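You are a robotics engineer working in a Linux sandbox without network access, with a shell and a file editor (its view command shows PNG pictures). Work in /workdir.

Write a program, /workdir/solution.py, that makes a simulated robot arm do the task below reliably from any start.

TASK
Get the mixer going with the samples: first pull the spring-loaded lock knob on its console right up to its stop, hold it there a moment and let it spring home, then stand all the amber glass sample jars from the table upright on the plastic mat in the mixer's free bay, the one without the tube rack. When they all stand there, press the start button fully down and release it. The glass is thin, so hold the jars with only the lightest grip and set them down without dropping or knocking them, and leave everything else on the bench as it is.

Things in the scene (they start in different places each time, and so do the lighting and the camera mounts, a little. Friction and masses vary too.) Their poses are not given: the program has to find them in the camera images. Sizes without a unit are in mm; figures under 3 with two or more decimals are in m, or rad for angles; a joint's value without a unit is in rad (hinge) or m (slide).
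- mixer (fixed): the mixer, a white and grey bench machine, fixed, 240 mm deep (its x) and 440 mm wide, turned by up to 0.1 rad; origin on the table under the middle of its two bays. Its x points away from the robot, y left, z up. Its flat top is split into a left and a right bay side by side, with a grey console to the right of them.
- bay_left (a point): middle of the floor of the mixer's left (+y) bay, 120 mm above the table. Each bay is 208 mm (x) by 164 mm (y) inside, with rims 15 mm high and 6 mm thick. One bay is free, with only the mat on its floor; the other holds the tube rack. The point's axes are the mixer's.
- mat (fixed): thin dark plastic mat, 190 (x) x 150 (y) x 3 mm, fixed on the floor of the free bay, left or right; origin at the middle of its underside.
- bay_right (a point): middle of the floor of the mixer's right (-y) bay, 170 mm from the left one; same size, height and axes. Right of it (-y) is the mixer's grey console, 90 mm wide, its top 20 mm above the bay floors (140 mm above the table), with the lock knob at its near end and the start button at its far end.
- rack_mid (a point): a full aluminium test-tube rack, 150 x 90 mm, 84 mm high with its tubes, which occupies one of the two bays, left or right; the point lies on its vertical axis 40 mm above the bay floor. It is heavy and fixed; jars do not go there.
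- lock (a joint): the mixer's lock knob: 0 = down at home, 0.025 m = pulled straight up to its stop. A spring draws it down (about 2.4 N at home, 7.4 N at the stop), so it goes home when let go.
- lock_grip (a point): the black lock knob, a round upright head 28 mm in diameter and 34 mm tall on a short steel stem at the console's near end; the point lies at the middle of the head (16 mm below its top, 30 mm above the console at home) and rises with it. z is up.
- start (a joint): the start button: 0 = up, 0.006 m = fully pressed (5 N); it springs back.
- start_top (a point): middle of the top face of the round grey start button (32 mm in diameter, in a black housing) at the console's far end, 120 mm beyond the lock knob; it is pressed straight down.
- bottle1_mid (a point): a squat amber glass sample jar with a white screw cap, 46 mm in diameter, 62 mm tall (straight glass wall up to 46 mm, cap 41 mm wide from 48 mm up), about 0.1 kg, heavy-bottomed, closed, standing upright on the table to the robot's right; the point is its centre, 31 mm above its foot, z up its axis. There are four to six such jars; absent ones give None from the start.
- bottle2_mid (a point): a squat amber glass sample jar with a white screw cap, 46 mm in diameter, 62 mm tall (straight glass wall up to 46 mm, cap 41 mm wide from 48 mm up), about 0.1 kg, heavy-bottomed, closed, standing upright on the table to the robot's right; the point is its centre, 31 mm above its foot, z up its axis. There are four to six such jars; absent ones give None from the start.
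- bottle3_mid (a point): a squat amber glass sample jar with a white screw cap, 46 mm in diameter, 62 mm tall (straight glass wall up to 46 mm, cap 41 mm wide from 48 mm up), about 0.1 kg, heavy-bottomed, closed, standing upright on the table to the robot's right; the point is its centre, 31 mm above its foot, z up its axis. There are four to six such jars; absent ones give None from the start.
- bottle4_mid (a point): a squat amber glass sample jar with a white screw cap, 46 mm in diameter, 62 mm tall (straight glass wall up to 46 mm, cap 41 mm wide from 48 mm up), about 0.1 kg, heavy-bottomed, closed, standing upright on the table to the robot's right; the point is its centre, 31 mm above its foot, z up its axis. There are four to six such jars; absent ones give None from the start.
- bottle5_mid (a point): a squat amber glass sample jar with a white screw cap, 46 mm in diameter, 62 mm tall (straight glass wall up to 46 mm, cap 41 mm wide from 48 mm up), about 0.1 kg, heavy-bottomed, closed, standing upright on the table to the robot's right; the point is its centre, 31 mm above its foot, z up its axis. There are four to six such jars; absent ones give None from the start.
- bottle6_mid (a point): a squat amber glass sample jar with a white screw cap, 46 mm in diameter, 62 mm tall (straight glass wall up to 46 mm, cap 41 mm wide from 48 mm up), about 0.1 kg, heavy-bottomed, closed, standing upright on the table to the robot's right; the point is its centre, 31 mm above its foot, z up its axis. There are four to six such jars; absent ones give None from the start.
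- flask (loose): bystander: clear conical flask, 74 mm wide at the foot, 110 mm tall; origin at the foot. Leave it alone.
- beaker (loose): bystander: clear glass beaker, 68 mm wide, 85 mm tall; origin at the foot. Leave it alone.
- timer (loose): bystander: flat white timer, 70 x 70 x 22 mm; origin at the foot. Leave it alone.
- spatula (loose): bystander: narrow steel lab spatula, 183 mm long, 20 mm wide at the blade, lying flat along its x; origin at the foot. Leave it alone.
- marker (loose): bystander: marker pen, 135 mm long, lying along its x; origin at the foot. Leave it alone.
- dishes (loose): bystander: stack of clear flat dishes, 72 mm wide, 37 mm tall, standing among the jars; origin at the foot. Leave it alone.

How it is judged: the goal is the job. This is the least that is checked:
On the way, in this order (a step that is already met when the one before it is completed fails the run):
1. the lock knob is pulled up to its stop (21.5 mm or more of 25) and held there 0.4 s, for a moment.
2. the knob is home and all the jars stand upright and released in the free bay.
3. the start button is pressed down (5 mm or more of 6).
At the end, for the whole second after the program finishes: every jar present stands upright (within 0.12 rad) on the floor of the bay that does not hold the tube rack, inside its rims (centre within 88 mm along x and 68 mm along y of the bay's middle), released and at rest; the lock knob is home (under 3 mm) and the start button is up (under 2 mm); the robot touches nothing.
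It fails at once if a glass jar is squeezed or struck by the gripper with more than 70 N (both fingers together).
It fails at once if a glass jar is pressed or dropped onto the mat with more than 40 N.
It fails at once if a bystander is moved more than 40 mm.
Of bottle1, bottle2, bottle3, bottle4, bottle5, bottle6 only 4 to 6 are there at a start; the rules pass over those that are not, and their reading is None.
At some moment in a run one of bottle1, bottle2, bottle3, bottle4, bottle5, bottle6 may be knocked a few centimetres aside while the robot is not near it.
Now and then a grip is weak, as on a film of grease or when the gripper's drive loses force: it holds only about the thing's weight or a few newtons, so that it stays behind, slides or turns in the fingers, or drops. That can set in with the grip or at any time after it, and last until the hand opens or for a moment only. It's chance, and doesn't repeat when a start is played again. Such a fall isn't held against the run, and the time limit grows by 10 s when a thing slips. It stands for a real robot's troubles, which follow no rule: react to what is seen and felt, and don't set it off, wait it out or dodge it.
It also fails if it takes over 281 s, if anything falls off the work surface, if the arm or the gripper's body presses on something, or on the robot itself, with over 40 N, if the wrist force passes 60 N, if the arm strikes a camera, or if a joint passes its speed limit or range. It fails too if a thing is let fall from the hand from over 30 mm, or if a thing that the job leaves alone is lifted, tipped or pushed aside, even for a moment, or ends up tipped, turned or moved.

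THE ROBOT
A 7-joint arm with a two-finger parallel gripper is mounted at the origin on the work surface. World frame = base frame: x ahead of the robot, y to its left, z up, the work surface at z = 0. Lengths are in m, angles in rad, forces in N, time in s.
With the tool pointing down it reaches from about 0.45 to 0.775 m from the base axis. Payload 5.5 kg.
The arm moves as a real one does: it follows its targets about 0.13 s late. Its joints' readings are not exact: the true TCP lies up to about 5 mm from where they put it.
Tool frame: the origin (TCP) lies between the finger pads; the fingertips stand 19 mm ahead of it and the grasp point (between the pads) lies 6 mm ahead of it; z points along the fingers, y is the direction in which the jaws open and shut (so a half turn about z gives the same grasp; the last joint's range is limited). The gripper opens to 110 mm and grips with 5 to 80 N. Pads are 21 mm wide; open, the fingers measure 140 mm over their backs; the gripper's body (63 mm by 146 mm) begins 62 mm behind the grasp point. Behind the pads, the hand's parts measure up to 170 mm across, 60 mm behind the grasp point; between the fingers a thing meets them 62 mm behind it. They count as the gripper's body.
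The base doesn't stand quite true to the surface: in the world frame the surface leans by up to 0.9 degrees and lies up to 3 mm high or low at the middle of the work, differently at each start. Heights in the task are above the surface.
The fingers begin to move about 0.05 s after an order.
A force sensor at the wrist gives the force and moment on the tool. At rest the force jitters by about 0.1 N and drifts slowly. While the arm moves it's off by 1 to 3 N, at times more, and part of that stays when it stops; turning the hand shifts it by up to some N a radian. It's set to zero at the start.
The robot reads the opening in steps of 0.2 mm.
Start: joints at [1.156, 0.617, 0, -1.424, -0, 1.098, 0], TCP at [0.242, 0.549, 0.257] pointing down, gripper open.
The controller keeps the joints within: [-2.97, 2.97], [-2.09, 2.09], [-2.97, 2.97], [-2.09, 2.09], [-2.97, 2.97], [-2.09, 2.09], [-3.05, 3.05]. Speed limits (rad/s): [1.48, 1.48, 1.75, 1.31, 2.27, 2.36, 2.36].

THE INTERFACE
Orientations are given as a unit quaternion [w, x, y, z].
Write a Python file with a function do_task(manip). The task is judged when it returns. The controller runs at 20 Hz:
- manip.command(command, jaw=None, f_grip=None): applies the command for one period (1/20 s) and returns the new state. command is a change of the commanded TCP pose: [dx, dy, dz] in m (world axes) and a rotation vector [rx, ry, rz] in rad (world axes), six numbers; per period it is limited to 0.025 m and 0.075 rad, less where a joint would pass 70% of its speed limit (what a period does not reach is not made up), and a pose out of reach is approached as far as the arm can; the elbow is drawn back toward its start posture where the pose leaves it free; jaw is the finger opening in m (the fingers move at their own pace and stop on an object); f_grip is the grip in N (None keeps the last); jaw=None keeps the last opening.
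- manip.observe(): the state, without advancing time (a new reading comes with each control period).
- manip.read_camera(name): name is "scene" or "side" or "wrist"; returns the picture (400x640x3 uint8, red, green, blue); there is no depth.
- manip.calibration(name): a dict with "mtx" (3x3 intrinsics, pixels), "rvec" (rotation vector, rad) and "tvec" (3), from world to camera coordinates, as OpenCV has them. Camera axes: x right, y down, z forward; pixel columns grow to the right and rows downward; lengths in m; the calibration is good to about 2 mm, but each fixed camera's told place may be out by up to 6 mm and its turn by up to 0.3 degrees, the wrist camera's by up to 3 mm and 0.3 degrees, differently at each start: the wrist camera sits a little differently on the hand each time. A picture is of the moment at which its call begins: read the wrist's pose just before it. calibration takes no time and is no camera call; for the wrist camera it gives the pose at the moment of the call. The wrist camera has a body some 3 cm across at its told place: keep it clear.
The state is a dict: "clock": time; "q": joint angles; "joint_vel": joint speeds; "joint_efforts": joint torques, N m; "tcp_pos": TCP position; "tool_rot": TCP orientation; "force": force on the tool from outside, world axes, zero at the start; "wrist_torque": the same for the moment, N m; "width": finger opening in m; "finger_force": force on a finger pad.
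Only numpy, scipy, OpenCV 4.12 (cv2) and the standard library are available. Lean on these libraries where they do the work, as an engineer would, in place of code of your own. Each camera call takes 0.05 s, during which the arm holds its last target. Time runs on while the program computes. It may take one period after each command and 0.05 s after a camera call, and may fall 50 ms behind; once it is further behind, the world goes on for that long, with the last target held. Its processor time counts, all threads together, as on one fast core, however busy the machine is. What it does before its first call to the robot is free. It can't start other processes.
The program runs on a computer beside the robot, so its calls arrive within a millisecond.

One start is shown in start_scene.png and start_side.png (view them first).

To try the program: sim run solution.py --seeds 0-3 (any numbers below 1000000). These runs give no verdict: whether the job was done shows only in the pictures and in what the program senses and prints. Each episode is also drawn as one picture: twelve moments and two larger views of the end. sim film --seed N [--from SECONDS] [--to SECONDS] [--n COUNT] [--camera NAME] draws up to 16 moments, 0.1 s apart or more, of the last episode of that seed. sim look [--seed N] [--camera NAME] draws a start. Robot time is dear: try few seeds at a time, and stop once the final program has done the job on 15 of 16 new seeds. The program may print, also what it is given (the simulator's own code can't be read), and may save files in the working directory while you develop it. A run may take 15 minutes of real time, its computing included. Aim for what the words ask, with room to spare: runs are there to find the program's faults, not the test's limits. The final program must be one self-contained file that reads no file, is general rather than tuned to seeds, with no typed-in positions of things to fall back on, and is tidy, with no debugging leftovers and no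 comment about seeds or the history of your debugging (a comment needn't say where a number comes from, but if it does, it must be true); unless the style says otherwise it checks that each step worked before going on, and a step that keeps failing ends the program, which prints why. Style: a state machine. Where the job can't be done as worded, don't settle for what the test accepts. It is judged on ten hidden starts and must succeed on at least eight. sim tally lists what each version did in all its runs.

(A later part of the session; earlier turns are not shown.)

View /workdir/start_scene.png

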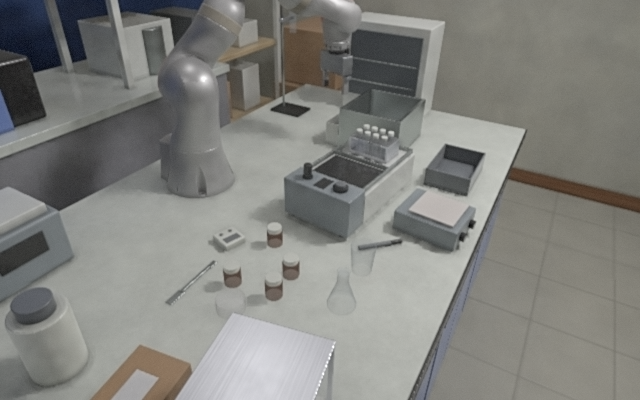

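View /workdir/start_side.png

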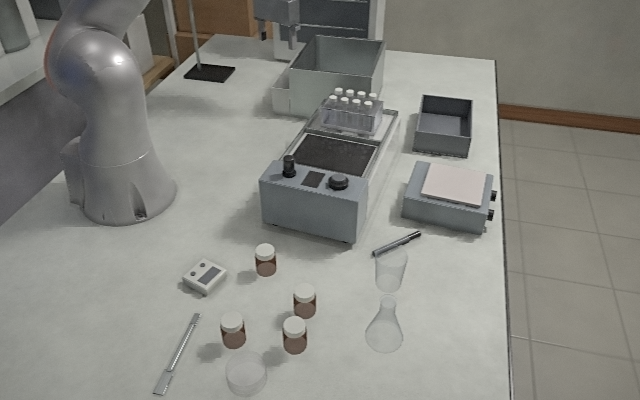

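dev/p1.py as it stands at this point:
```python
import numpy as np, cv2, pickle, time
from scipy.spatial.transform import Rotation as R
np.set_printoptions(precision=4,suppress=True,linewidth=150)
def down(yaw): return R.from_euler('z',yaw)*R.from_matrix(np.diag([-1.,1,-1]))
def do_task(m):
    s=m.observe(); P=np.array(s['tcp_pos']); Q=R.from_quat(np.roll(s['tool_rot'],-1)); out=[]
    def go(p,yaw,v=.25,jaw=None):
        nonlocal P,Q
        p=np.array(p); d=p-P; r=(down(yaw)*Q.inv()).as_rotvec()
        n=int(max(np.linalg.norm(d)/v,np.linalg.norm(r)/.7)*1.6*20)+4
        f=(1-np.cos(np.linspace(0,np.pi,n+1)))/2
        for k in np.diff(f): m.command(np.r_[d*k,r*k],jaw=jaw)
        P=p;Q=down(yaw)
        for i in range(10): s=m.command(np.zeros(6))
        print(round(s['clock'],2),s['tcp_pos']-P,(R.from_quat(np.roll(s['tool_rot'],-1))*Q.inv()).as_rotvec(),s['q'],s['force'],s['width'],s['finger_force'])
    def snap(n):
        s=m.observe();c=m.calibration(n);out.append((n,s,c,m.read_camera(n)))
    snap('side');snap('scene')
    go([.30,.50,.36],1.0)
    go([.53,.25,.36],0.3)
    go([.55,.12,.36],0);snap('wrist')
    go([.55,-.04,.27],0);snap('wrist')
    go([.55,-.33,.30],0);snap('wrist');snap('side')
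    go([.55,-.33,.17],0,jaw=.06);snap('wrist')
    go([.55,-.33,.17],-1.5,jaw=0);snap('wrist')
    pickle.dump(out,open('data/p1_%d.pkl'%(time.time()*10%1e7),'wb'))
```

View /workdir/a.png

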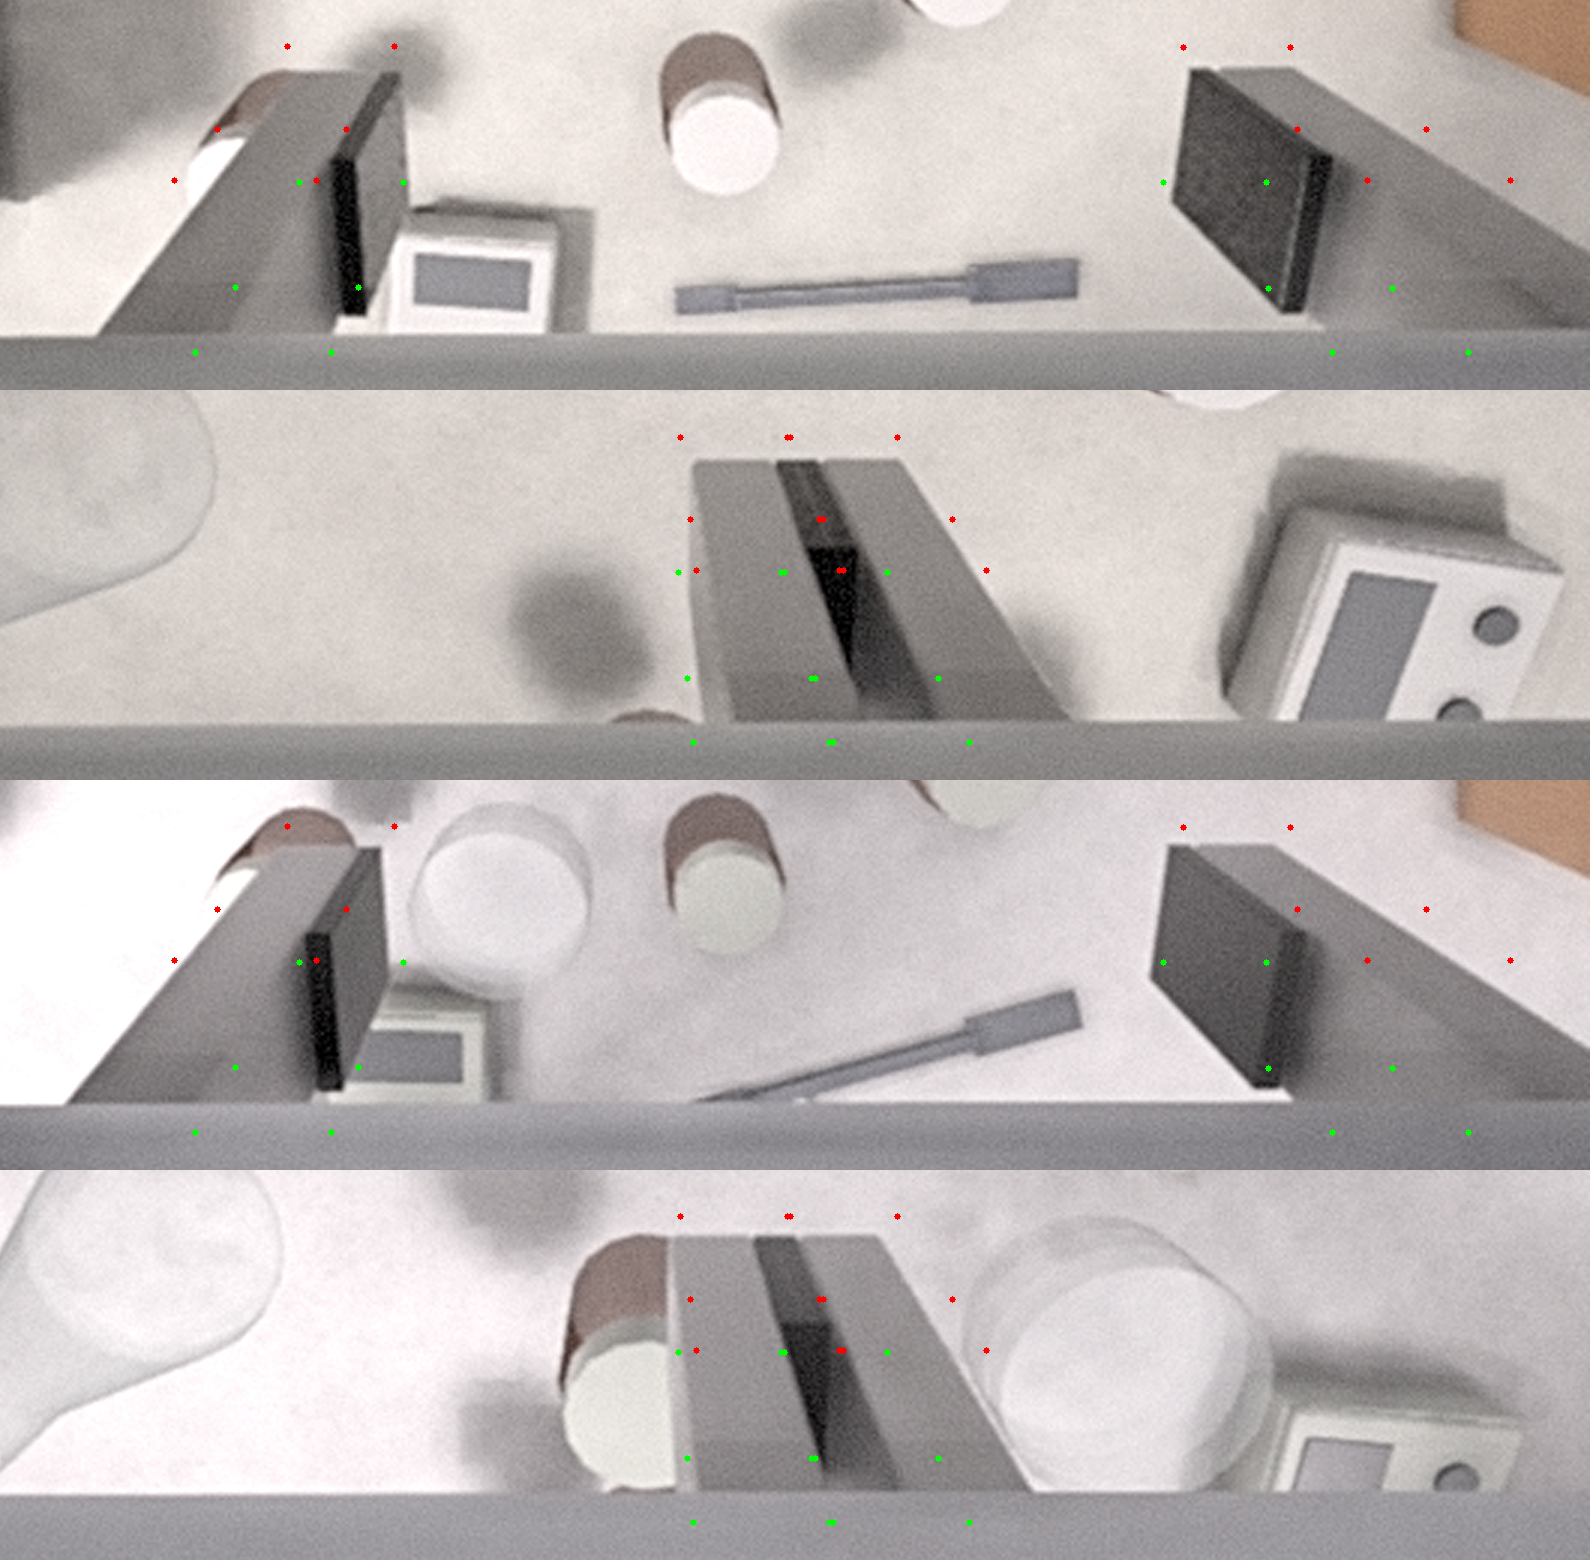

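```bash
cd /workdir; python3 - <<'E'
s=open('dev/p1.py').read()
i=s.index("    snap('side');snap('scene')")
s=s[:i]+'''    go([.30,.50,.38],1.0)
    go([.52,.08,.40],0,v=.35);snap('wrist')
    go([.50,-.02,.30],0);snap('wrist')
    go([.50,.12,.30],0);snap('wrist')
    go([.50,-.22,.30],0);snap('wrist')
    go([.50,-.42,.30],0);snap('wrist')
    go([.50,-.32,.16],-1.57);snap('wrist')
    pickle.dump(out,open('data/p2_%d.pkl'%(time.time()*10%1e7),'wb'))
'''
open('dev/p2.py','w').write(s)
E
sim run dev/p2.py --seeds 4,5,8,9 | grep -v '^    [0-9]'; ls data
python3 - <<'E'
import pickle,cv2,numpy as np,glob
rows=[]
for f in sorted(glob.glob('/workdir/data/p2*')):
    o=pickle.load(open(f,'rb')); rows.append(np.hstack([o[k][3][:,:,::-1] for k in (0,1,3)]))
cv2.imwrite('/workdir/a.png',np.vstack(rows))
E
```

View /workdir/a.png

```text
seed 4: ran (18.35 s)
  peaks (forces smoothed over 0.04 s; joint_speed as a share of its limit): {'wrist_N': 1.36, 'joint_speed': 0.33}
  printed:
seed 5: ran (18.35 s)
  peaks (forces smoothed over 0.04 s; joint_speed as a share of its limit): {'wrist_N': 1.37, 'joint_speed': 0.33}
  printed:
seed 8: ran (18.35 s)
  peaks (forces smoothed over 0.04 s; joint_speed as a share of its limit): {'wrist_N': 1.35, 'joint_speed': 0.33}
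  printed:
seed 9: ran (18.35 s)
  peaks (forces smoothed over 0.04 s; joint_speed as a share of its limit): {'wrist_N': 1.35, 'joint_speed': 0.33}
  printed:
seed 4 drawn, picture: /workdir/pics/film_7_4.png
seed 5 drawn, picture: /workdir/pics/film_7_5.png
seed 8 drawn, picture: /workdir/pics/film_7_8.png
seed 9 drawn, picture: /workdir/pics/film_7_9.png
4 run
p1_2169496.pkl
p1_2169512.pkl
p2_2172222.pkl
p2_2172252.pkl
p2_2172279.pkl
p2_2172283.pkl
```

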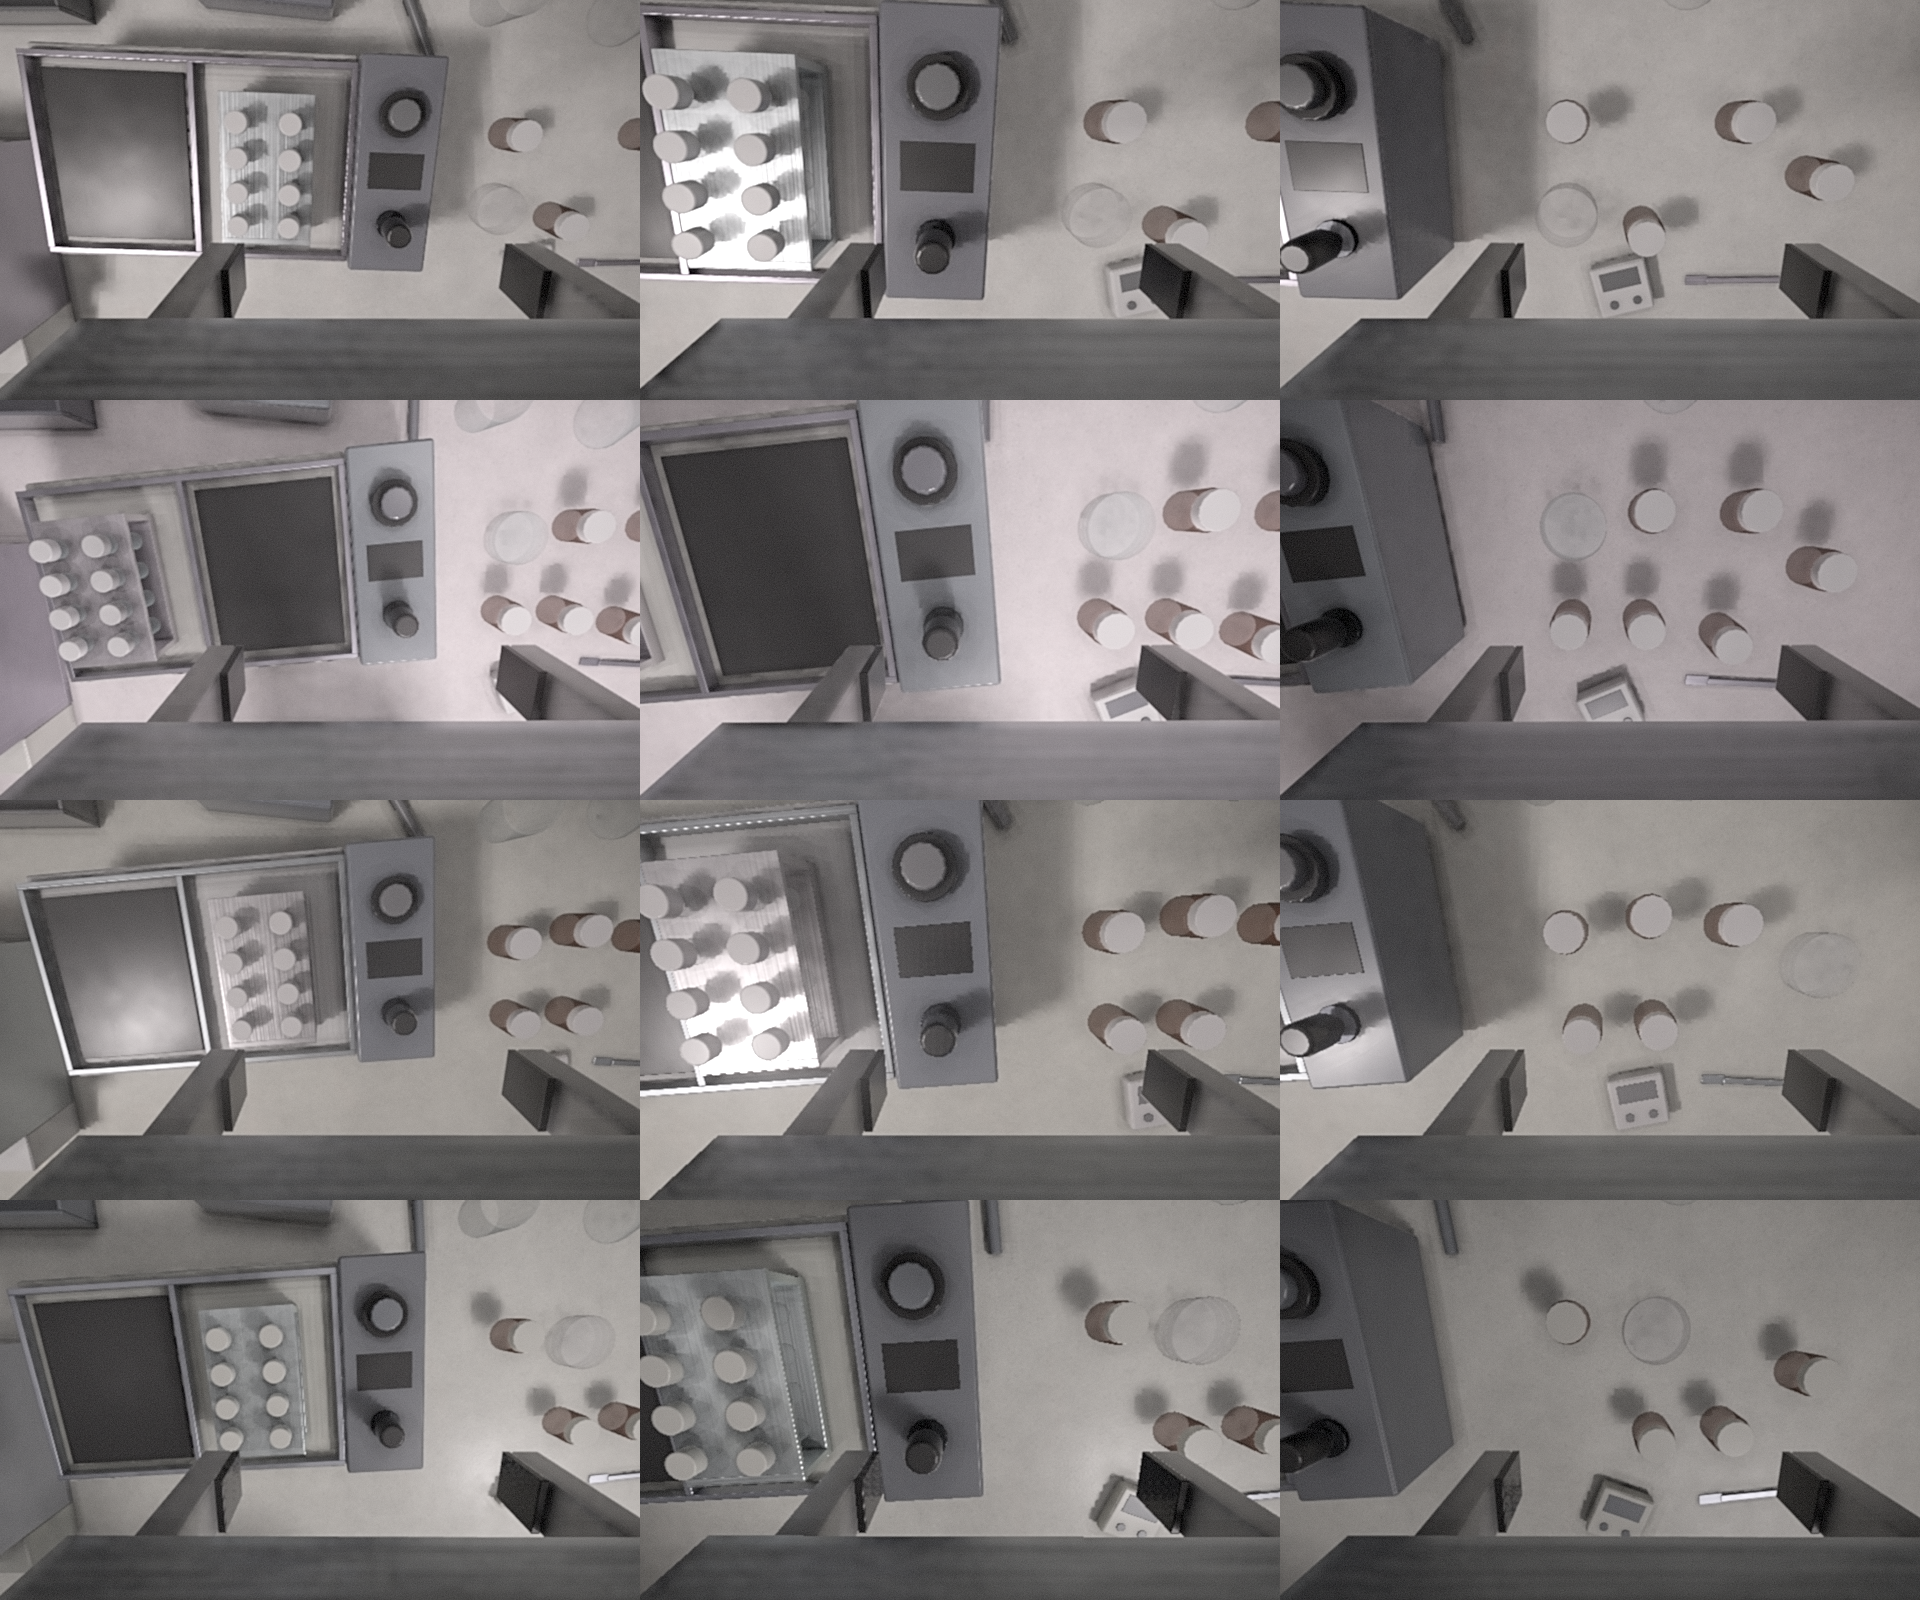

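```bash
cd /workdir; cat > dev/vis.py <<'E'
import itertools
from dataclasses import dataclass

import cv2
import numpy as np
from scipy.optimize import minimize
from scipy.spatial.transform import Rotation

cv2.setNumThreads(1)
UP = np.array([0.0, 0.0, 1.0])

# Hand, in the tool frame.
TIP, PAD_LENGTH, PAD_HALF, FINGER_THICK = 0.019, 0.026, 0.0105, 0.015
BODY_HALF_X, BODY_HALF_Y, BODY_FRONT = 0.0315, 0.085, -0.054

JAR_R, WALL_TOP, CAP_R, CAP_FOOT, JAR_H = 0.023, 0.046, 0.0205, 0.048, 0.062

CONSOLE_Z=.140; MAT_Z=.123; CONSOLE_Y=-.218; BAY_Y=.085

def turn(yaw):
    c, s = np.cos(yaw), np.sin(yaw)
    return np.array([[c, -s, 0], [s, c, 0], [0, 0, 1]])

def tool_matrix(state):
    return Rotation.from_quat(state["tool_rot"], scalar_first=True).as_matrix()

def circle(centre, radius, n=32):
    a = np.linspace(0, 2 * np.pi, n, endpoint=False)
    return np.asarray(centre) + radius * np.c_[np.cos(a), np.sin(a), np.zeros(n)]

def box(xs, ys, zs):
    return np.array(list(itertools.product(xs, ys, zs)))

def path_edges(points, step=0.004):
    """Short segments (n x 2 x 3) along a polyline."""
    parts = []
    for a, b in zip(points[:-1], points[1:]):
        p = np.linspace(a, b, max(2, int(np.linalg.norm(np.subtract(b, a)) / step) + 1))
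        parts.append(np.stack([p[:-1], p[1:]], axis=1))
    return np.concatenate(parts)

def ring_edges(centre, radius, n=32):
    p = circle(centre, radius, n)
    return np.stack([p, np.roll(p, -1, axis=0)], axis=1)

def rect_edges(centre, size_x, size_y, step=0.004):
    corners = np.array([[1, 1, 0], [-1, 1, 0], [-1, -1, 0], [1, -1, 0], [1, 1, 0]])
    return path_edges(centre + corners * [size_x / 2, size_y / 2, 0], step)

def sample(image, uv):
    uv = uv.astype(np.float32).reshape(1, -1, 2)
    return cv2.remap(image, uv, None, cv2.INTER_LINEAR)[0]

def fill_hull(mask, uv, value):
    hull = cv2.convexHull(np.int32(np.clip(uv, -2000, 2000) * 16))
    cv2.fillConvexPoly(mask, hull, value, shift=4)

def climb(score, start, steps):
    """Local maximum of score near start; steps is the size of a first move in each parameter."""
    n = len(steps)
    best = minimize(lambda u: -score(start + u * steps), np.zeros(n), method="Nelder-Mead",
                    options=dict(initial_simplex=np.vstack([np.zeros(n), np.eye(n)]), xatol=0.05, fatol=np.inf, maxfev=60 * n))
    return start + best.x * steps, -best.fun

class View:
    def __init__(self, image, calibration, state, mount_error):
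        self.image = image.astype(np.float32)
        self.tcp, self.tool, self.width = np.array(state["tcp_pos"]), tool_matrix(state), state["width"]
        rot = cv2.Rodrigues(np.array(calibration["rvec"], float))[0]
        self.eye = -rot.T @ np.ravel(calibration["tvec"]) + self.tool @ mount_error
        self.lens = np.array(calibration["mtx"]) @ rot
        self.clear = np.ones(image.shape[:2], np.float32)
        w = self.width / 2
        parts = [box([-0.012, 0.012], [s * (w - 0.002), s * (w + 0.018)], [TIP + 0.002, -0.07]) for s in (1, -1)]
        parts.append(box([-BODY_HALF_X, 0.05], [-0.1, 0.1], [-0.068, -0.08]))
        for part in parts:
            fill_hull(self.clear, self.project(self.tcp + part @ self.tool.T), 0)
        self._gradients = {}

    def project(self, points):
        h = (points - self.eye) @ self.lens.T
        return h[..., :2] / np.maximum(h[..., 2:], 1e-3)

    def on_plane(self, uv, z):
        ray = np.linalg.solve(self.lens, [uv[0], uv[1], 1])
        return self.eye + ray * (z - self.eye[2]) / ray[2]

    def plan(self, image, corner, shape, cell):
        """The image as seen on the level plane through corner; columns run along x, rows along y."""
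        homography = self.lens @ np.c_[[cell, 0, 0], [0, cell, 0], corner - self.eye]
        return cv2.warpPerspective(image, homography, shape, flags=cv2.INTER_LINEAR | cv2.WARP_INVERSE_MAP)

    def gradients(self, blur):
        if blur not in self._gradients:
            smooth = cv2.GaussianBlur(self.image, (0, 0), blur)
            self._gradients[blur] = [cv2.Sobel(smooth, -1, *d, scale=blur / 8) for d in ((1, 0), (0, 1))]
        return self._gradients[blur]

    def edge_strength(self, edges, blur=1.0, soft=6.0, masked=True):
        uv = self.project(edges)
        mid, along = uv.mean(axis=1), uv[:, 1] - uv[:, 0]
        along /= np.linalg.norm(along, axis=1, keepdims=True) + 1e-9
        gx, gy = (sample(g, mid) for g in self.gradients(blur))
        across = np.linalg.norm(gx * along[:, 1:] - gy * along[:, :1], axis=1)
        strength = across / (across + soft)
        return strength * sample(self.clear, mid) if masked else strength

def finger_outline(width):
    w=width/2
    return np.concatenate([path_edges(np.array([
        [-PAD_HALF, w + FINGER_THICK, -0.01], [-PAD_HALF, w + FINGER_THICK, TIP], [-PAD_HALF, w, TIP],
        [PAD_HALF, w, TIP], [PAD_HALF, w, TIP - PAD_LENGTH]]) * [1, s, 1], 0.002) for s in (1, -1)])

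def find_mount_error(views):
    outline = finger_outline(views[0].width)
    def score(error, blur):
        return np.mean([v.edge_strength(v.tcp + (outline - error) @ v.tool.T, blur, 10, masked=False).mean() for v in views])
    grid = np.arange(-4, 4.1, 1) * 1e-3
    start = max(box(grid, grid, grid[::2]), key=lambda e: score(e, 1.5))
    return climb(lambda e: score(e, 1.0), start, np.full(3, 0.0005))
E
cat > dev/t1.py <<'E'
import sys;sys.path.insert(0,'dev')
from vis import *
import pickle,glob,time
np.set_printoptions(precision=2,suppress=True,linewidth=150)
def plan_edges(view,corner,shape,cell,blur=1.,soft=6.):
    im=cv2.GaussianBlur(view.plan(view.image,corner,shape,cell),(0,0),blur)
    ok=cv2.erode(view.plan(view.clear,corner,shape,cell),np.ones((5,5)))
    gx,gy=(cv2.Sobel(im,-1,*d,scale=blur/8) for d in((1,0),(0,1)))
    xx,yy,xy=(gx*gx).sum(2),(gy*gy).sum(2),(gx*gy).sum(2)
    m=np.sqrt(xx+yy)+1e-6; w=ok/(m*(m+soft))
    return np.dstack([(xx-yy)*w,2*xy*w])
def match(field,edges,cell):
    half=int(np.abs(edges[...,:2]).max()/cell)+2
    k=np.zeros((2*half+1,2*half+1,2),np.float32)
    d=edges[:,1]-edges[:,0]; a=2*np.arctan2(d[:,1],d[:,0]); ij=np.int32(np.round(edges.mean(1)[:,:2]/cell))+half
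    np.add.at(k,(ij[:,1],ij[:,0]),-np.c_[np.cos(a),np.sin(a)]/len(edges))
    return sum(cv2.filter2D(field[...,c],-1,k[...,c],borderType=cv2.BORDER_CONSTANT) for c in (0,1))
tiles=[]
for f in sorted(glob.glob('data/p[12]*')):
    o=[x for x in pickle.load(open(f,'rb')) if x[0]=='wrist']
    vs=[View(im,c,s,np.zeros(3)) for n,s,c,im in o if s['width']>.1]
    t=time.process_time();e,sc=find_mount_error(vs[:3]);print(f,e*1e3,sc,time.process_time()-t,[find_mount_error([v])[0]*1e3 for v in vs[:3]])
    vs=[View(im,c,s,e) for n,s,c,im in o]
    cell=.002;corner=np.array([.25,-.4,.14]);F=plan_edges(vs[0],corner,(275,450),cell)
    M=np.concatenate([rect_edges(np.zeros(3),.24,.09,.002),rect_edges(np.zeros(3),.04,.06,.002),ring_edges([.06,0,0],.024,64),rect_edges(np.array([0,.133,0]),.214,.17),rect_edges(np.array([0,.303,0]),.214,.17)])
    res=[]
    for yaw in np.arange(-.14,.141,.02):
        _,s,_,loc=cv2.minMaxLoc(match(F,M@turn(yaw).T,cell));res.append((s,yaw,corner+np.r_[loc,0]*cell))
    s,yaw,p=max(res,key=lambda r:r[0]);print(' coarse',s,yaw,p*1e3,np.array([r[0] for r in res]))
    M=np.concatenate([rect_edges(np.zeros(3),.24,.09),rect_edges(np.zeros(3),.04,.06,.002)])
    mv=vs[:3] if 'p2' in f else vs[:2]
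    x=np.r_[p,yaw]
    for b in (2.,1.): x,s=climb(lambda x:np.mean([v.edge_strength(M@turn(x[3]).T+x[:3],b).mean() for v in mv]),x,np.array([.001,.001,.003,.01]))
    print(' fine',x*1e3,s)
    def sub(name,fn,st,steps,grid=None):
        sc=lambda u,b=1.:np.mean([v.edge_strength(fn(u)@turn(x[3]).T+x[:3],b).mean() for v in mv])
        u=np.array(st,float)
        for b in (2.,1.): u,s=climb(lambda u:sc(u,b),u,np.array(steps))
        print('   ',name,u*1e3,round(s,2))
    sub('disp',lambda u:rect_edges(np.r_[u[:3]],u[3],u[4],.002),[0,0,0,.04,.06],[.001]*5)
    sub('cons',lambda u:rect_edges(np.r_[u[:3]],u[3],u[4]),[0,0,0,.24,.09],[.001]*5)
    sub('btn',lambda u:ring_edges(u[:3],u[3]),[.06,0,.016,.016],[.001]*4)
    sub('knob',lambda u:ring_edges(u[:3],u[3]),[-.06,0,.046,.013],[.001]*4)
    for y in (.133,.303): sub('mat',lambda u:rect_edges(u[:3],.19,.15),[0,y,-.017],[.001]*3)
    for v in mv[:2]:
        im=cv2.resize(np.uint8(v.image[...,::-1]),None,fx=1.5,fy=1.5)
        E=np.concatenate([M,ring_edges([.06,0,.016],.016),ring_edges([-.06,0,.046],.014),rect_edges(np.array([0,.133,-.017]),.19,.15),rect_edges(np.array([0,.303,-.017]),.19,.15)])
        for q in v.project((E@turn(x[3]).T+x[:3])[:,0]): cv2.circle(im,tuple(np.int32(q*1.5+.75)),1,(0,0,255),-1)
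        tiles.append(im[:520])
cv2.imwrite('a.png',np.vstack([np.hstack(tiles[i:i+2]) for i in (0,4,6)]))
E
python3 dev/t1.py
```

View /workdir/a.png

```text
data/p1_2169496.pkl [-3.16  1.18  0.95] 0.6813530034117057 0.27162411100000017 [array([-3.17,  1.09,  0.98]), array([-3.32,  1.35,  0.51]), array([-3.17,  1.19,  1.01])]
 coarse 0.6089844107627869 -0.1 [502.  -4. 140.] [0.5  0.55 0.61 0.59 0.52 0.48 0.45 0.41 0.39 0.34 0.3  0.28 0.27 0.24 0.23]
 fine [500.53  -4.02 138.98 -82.33] 0.6253396412855419
    disp [ 2.51  0.49  5.76 39.99 59.2 ] 0.86
    cons [  1.17   1.09   1.48 236.74  87.18] 0.59
    btn [61.99  0.32 24.52 15.3 ] 0.84
    knob [-58.58  -1.41  46.81  12.53] 0.41
    mat [  3.41 135.3  -11.64] 0.63
    mat [  1.28 301.52 -12.74] 0.23
data/p1_2169512.pkl [-2.84 -1.73  0.5 ] 0.698967603473298 0.286577678 [array([-2.82, -1.76, -0.45]), array([-2.96, -1.63,  0.32]), array([-2.75, -1.82,  0.28])]
 coarse 0.5664485096931458 0.08000000000000002 [540.  30. 140.] [0.25 0.26 0.28 0.28 0.31 0.31 0.34 0.38 0.42 0.48 0.55 0.57 0.56 0.5  0.43]
 fine [539.77  31.65 138.8   92.13] 0.6663015063039737
    disp [ 0.92 -0.34  2.42 39.62 59.97] 0.79
    cons [ -0.19   0.84  -1.93 240.14  91.82] 0.65
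    btn [60.24  0.35 21.06 15.25] 0.84
    knob [-58.59  -2.11  48.92  10.89] 0.65
    mat [ -0.46 134.17 -16.44] 0.55
    mat [  4.39 297.92 -10.17] 0.23
data/p2_2172222.pkl [ 0.38  0.93 -1.59] 0.7511337169004185 0.23976586599999994 [array([ 0.42,  0.8 , -1.2 ]), array([ 0.43,  0.9 , -1.63]), array([ 0.28,  0.96, -2.31])]
 coarse 0.6491003036499023 -0.039999999999999994 [522.  20. 140.] [0.41 0.46 0.5  0.55 0.62 0.65 0.58 0.51 0.48 0.4  0.36 0.32 0.3  0.28 0.26]
 fine [520.65  20.71 137.92 -36.31] 0.711083672927101
    disp [ 0.69  0.41  4.49 39.89 59.29] 0.82
    cons [  0.24   0.24   0.8  238.45  88.92] 0.69
    btn [60.43  0.43 24.14 15.3 ] 0.82
    knob [-60.62   0.05  46.24  11.63] 0.68
    mat [  1.47 132.23 -11.36] 0.53
    mat [  0.98 303.83 -10.75] 0.55
data/p2_2172252.pkl [-0.89  0.32 -2.72] 0.6847000281178496 0.2500486500000001 [array([-0.84,  0.44, -2.3 ]), array([-0.82,  0.2 , -2.31]), array([-0.93,  0.43, -2.86])]
 coarse 0.568263828754425 0.08000000000000002 [534.  20. 140.] [0.22 0.22 0.26 0.28 0.32 0.35 0.36 0.39 0.43 0.48 0.55 0.57 0.57 0.5  0.46]
 fine [533.57  20.89 140.51  97.97] 0.6917918728289291
    disp [ 0.67  0.79  4.22 39.71 59.73] 0.84
    cons [ -0.25   0.23   0.69 239.25  87.98] 0.65
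    btn [60.13  0.58 23.37 15.11] 0.84
    knob [-59.97   0.11  47.83  12.02] 0.62
    mat [  0.16 135.42 -15.84] 0.75
    mat [  0.67 310.3  -24.66] 0.35
data/p2_2172279.pkl [-1.55  1.46  0.75] 0.744647932061249 0.3694308150000012 [array([-1.68,  1.47,  0.62]), array([-1.58,  1.44,  0.72]), array([-1.56,  1.49,  0.7 ])]
 coarse 0.5821659564971924 0.08000000000000002 [538.  24. 140.] [0.2  0.23 0.27 0.28 0.33 0.36 0.4  0.42 0.46 0.52 0.56 0.58 0.53 0.48 0.43]
 fine [537.14  23.9  138.91  87.69] 0.6392359902829146
    disp [-0.03 -0.08  2.09 39.91 59.66] 0.81
    cons [ -0.23   1.7    4.51 232.62  86.46] 0.61
    btn [59.76  0.08 21.08 15.31] 0.81
    knob [-60.18   0.13  44.92  12.12] 0.67
    mat [ -4.06 131.44 -17.94] 0.53
    mat [ -0.39 298.98 -13.25] 0.52
data/p2_2172283.pkl [-2.36 -0.91  0.68] 0.7231535413682533 0.2500774210000003 [array([-2.47, -0.97,  0.67]), array([-2.35, -0.84,  0.69]), array([-2.32, -0.98,  0.76])]
 coarse 0.6377734541893005 0.060000000000000026 [526.  32. 140.] [0.27 0.29 0.33 0.35 0.37 0.42 0.46 0.51 0.57 0.61 0.64 0.6  0.55 0.49 0.43]
 fine [524.01  32.41 137.96  66.9 ] 0.7187590681986015
    disp [ 0.76 -0.59  3.82 39.79 59.62] 0.81
    cons [ -1.15   0.15  -0.74 236.99  91.18] 0.75
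    btn [60.24 -1.12 22.8  15.33] 0.85
    knob [-59.85   0.05  47.85  11.7 ] 0.68
    mat [ -1.34 130.72 -15.93] 0.45
    mat [  1.65 302.79 -16.71] 0.52
```

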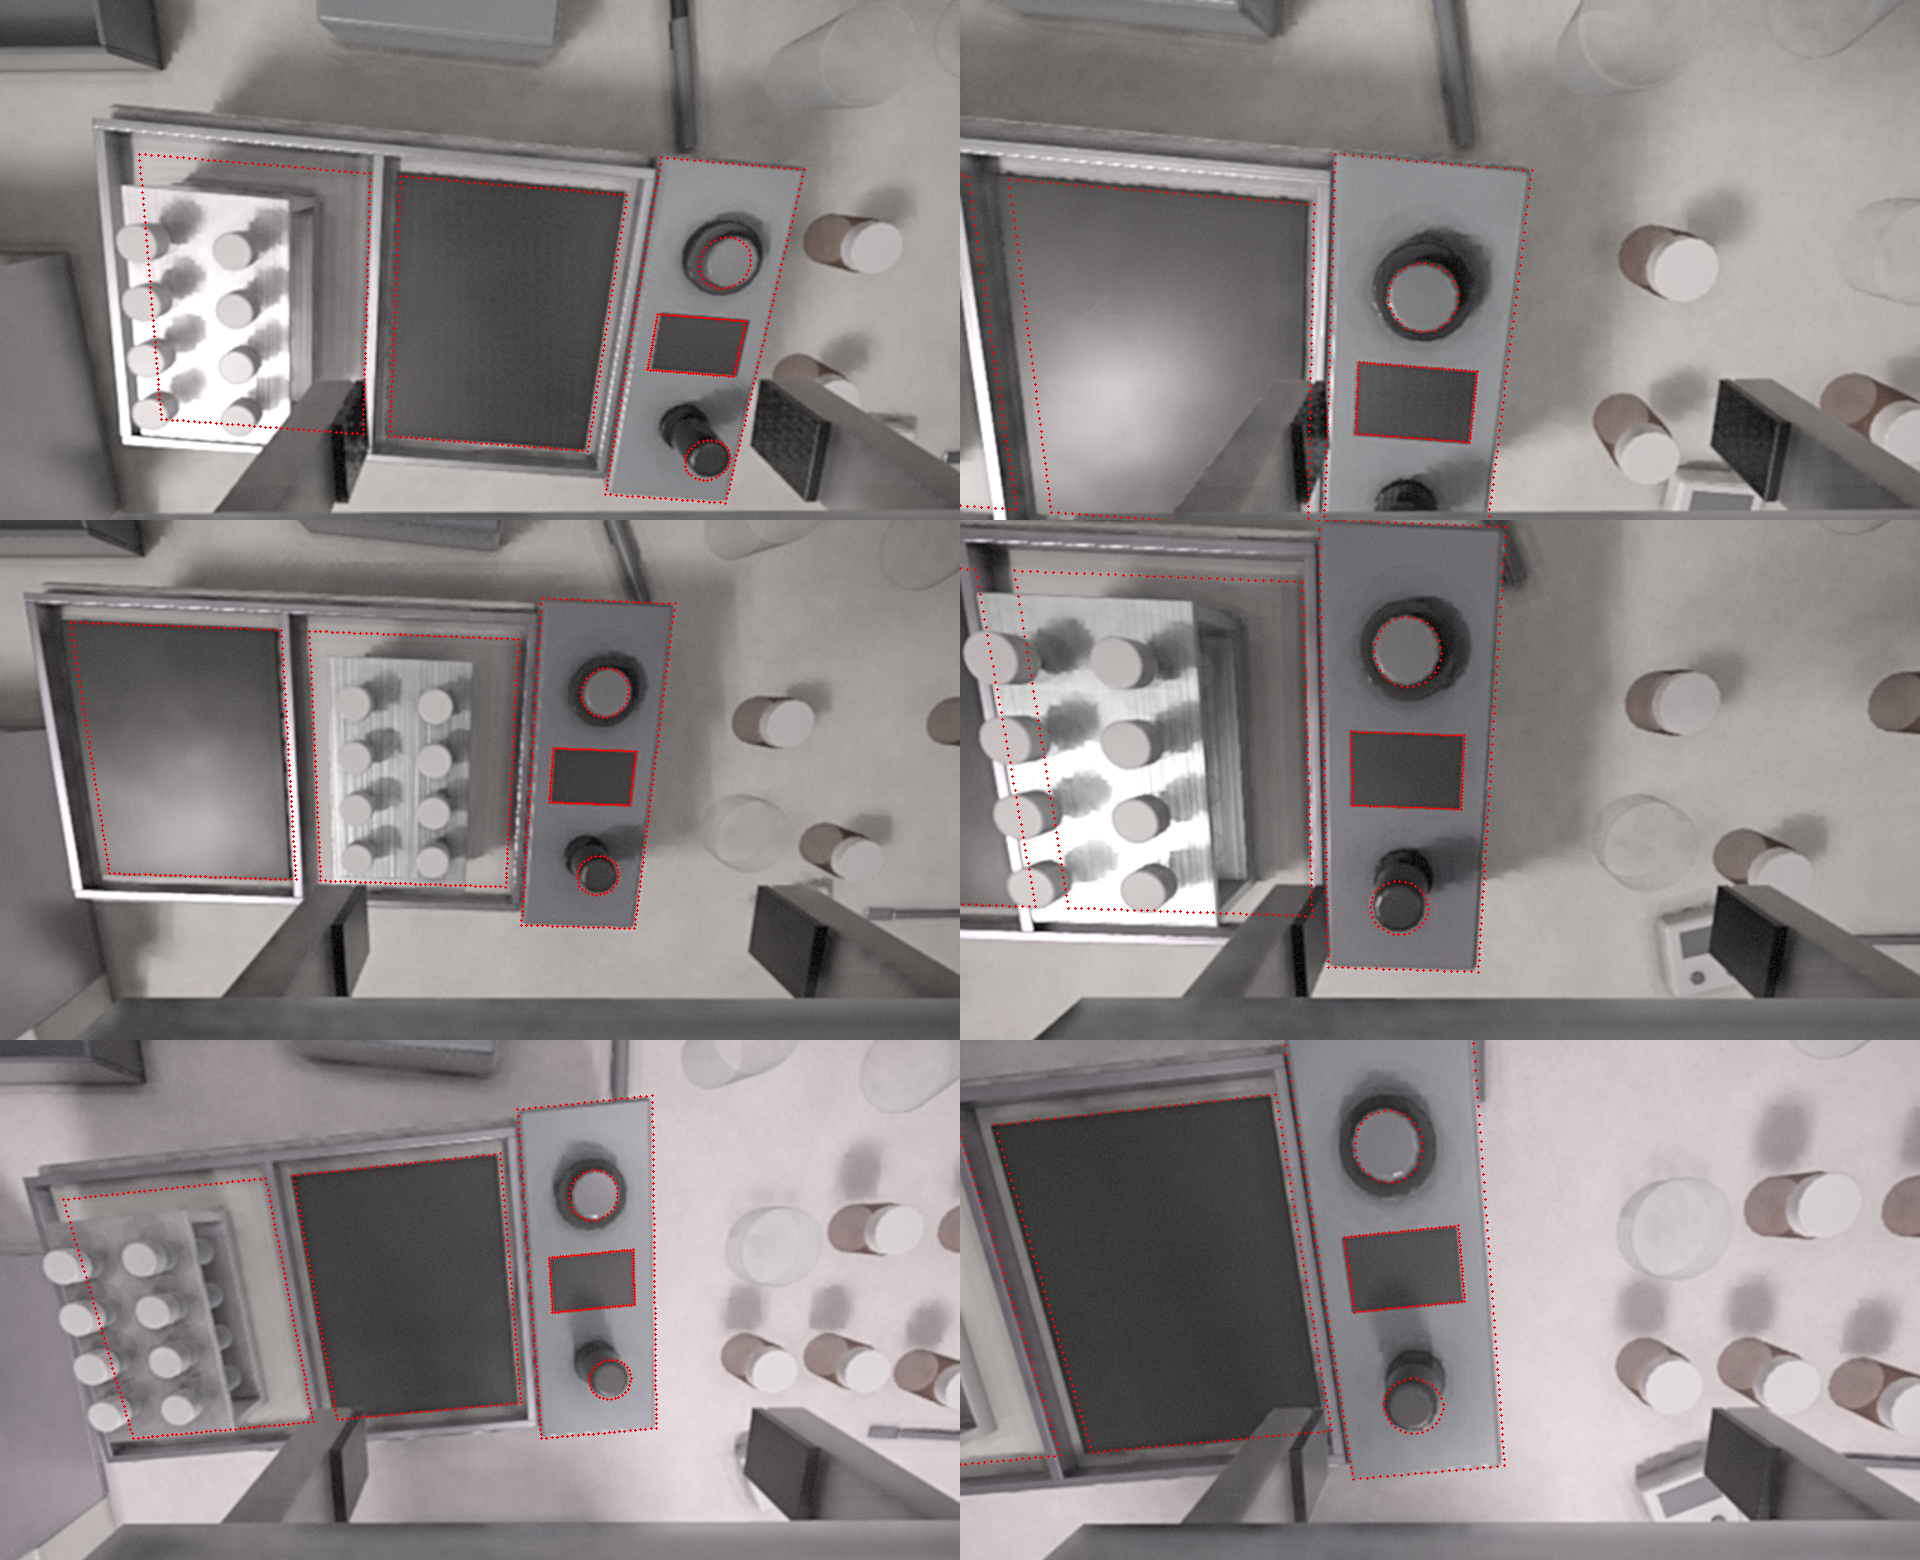

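```bash
cd /workdir; cat > dev/t2.py <<'E'
exec(open('dev/t1.py').read().split('tiles=[]')[0])
rows=[]
for f in sorted(glob.glob('data/p[12]*')):
    o=[x for x in pickle.load(open(f,'rb')) if x[0]=='wrist']
    vs=[View(im,c,s,np.zeros(3)) for n,s,c,im in o if s['width']>.1]
    e,sc=find_mount_error(vs[:3])
    vs=[View(im,c,s,e) for n,s,c,im in o]
    jv=vs[3:5] if 'p2' in f else vs[2:4]
    v=jv[0]; im=cv2.GaussianBlur(v.image,(0,0),.8); lg=np.log(im+8)
    a=lg[...,0]-lg[...,1]; a-=np.median(a[v.clear>0])
    b=lg[...,0]-lg[...,2]; b-=np.median(b[v.clear>0])
    cell=.0015;sh=(400,400);S=[]
    for z in (0,.037):
        corner=np.array([.25,-.62,z])
        S.append(match(sum(plan_edges(v,corner,sh,cell,1.,2.) for v in jv)/2,ring_edges(np.zeros(3),.0355,128),cell))
    T=(S[0]+S[1])/2;pk=[]
    U=T.copy()
    for k in range(4):
        _,s,_,l=cv2.minMaxLoc(U);pk.append((round(s,2),(np.array(l)*cell+corner[:2]).round(3).tolist(),round(float(S[0][l[1],l[0]]),2),round(float(S[1][l[1],l[0]]),2)));cv2.circle(U,l,30,0,-1)
    print(pk)
    g=lambda x:cv2.cvtColor(np.uint8(np.clip(x,0,255)),cv2.COLOR_GRAY2BGR)
    rows.append(np.hstack([g(a*800+40),g(b*600+40),g(T*600)])[:330])
cv2.imwrite('a.png',np.vstack(rows))
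E
python3 dev/t2.py
```

View /workdir/a.png

```text
[(0.59, [0.559, -0.346], 0.58, 0.6), (0.28, [0.592, -0.209], 0.32, 0.23), (0.24, [0.536, -0.144], 0.31, 0.16), (0.23, [0.421, -0.342], 0.35, 0.1)]
[(0.28, [0.594, -0.389], 0.29, 0.27), (0.28, [0.59, -0.293], 0.33, 0.22), (0.26, [0.546, -0.251], 0.29, 0.23), (0.26, [0.427, -0.257], 0.3, 0.22)]
[(0.64, [0.445, -0.158], 0.68, 0.6), (0.28, [0.358, -0.219], 0.25, 0.31), (0.27, [0.463, -0.082], 0.25, 0.28), (0.25, [0.542, -0.35], 0.17, 0.33)]
[(0.53, [0.548, -0.167], 0.6, 0.46), (0.28, [0.408, -0.346], 0.3, 0.26), (0.27, [0.619, -0.238], 0.32, 0.21), (0.25, [0.553, -0.251], 0.23, 0.28)]
[(0.5, [0.506, -0.444], 0.5, 0.5), (0.27, [0.559, -0.234], 0.29, 0.25), (0.26, [0.602, -0.168], 0.24, 0.28), (0.25, [0.559, -0.393], 0.31, 0.2)]
[(0.64, [0.547, -0.26], 0.63, 0.65), (0.23, [0.489, -0.438], 0.27, 0.2), (0.22, [0.41, -0.258], 0.28, 0.15), (0.21, [0.466, -0.302], 0.25, 0.16)]
```

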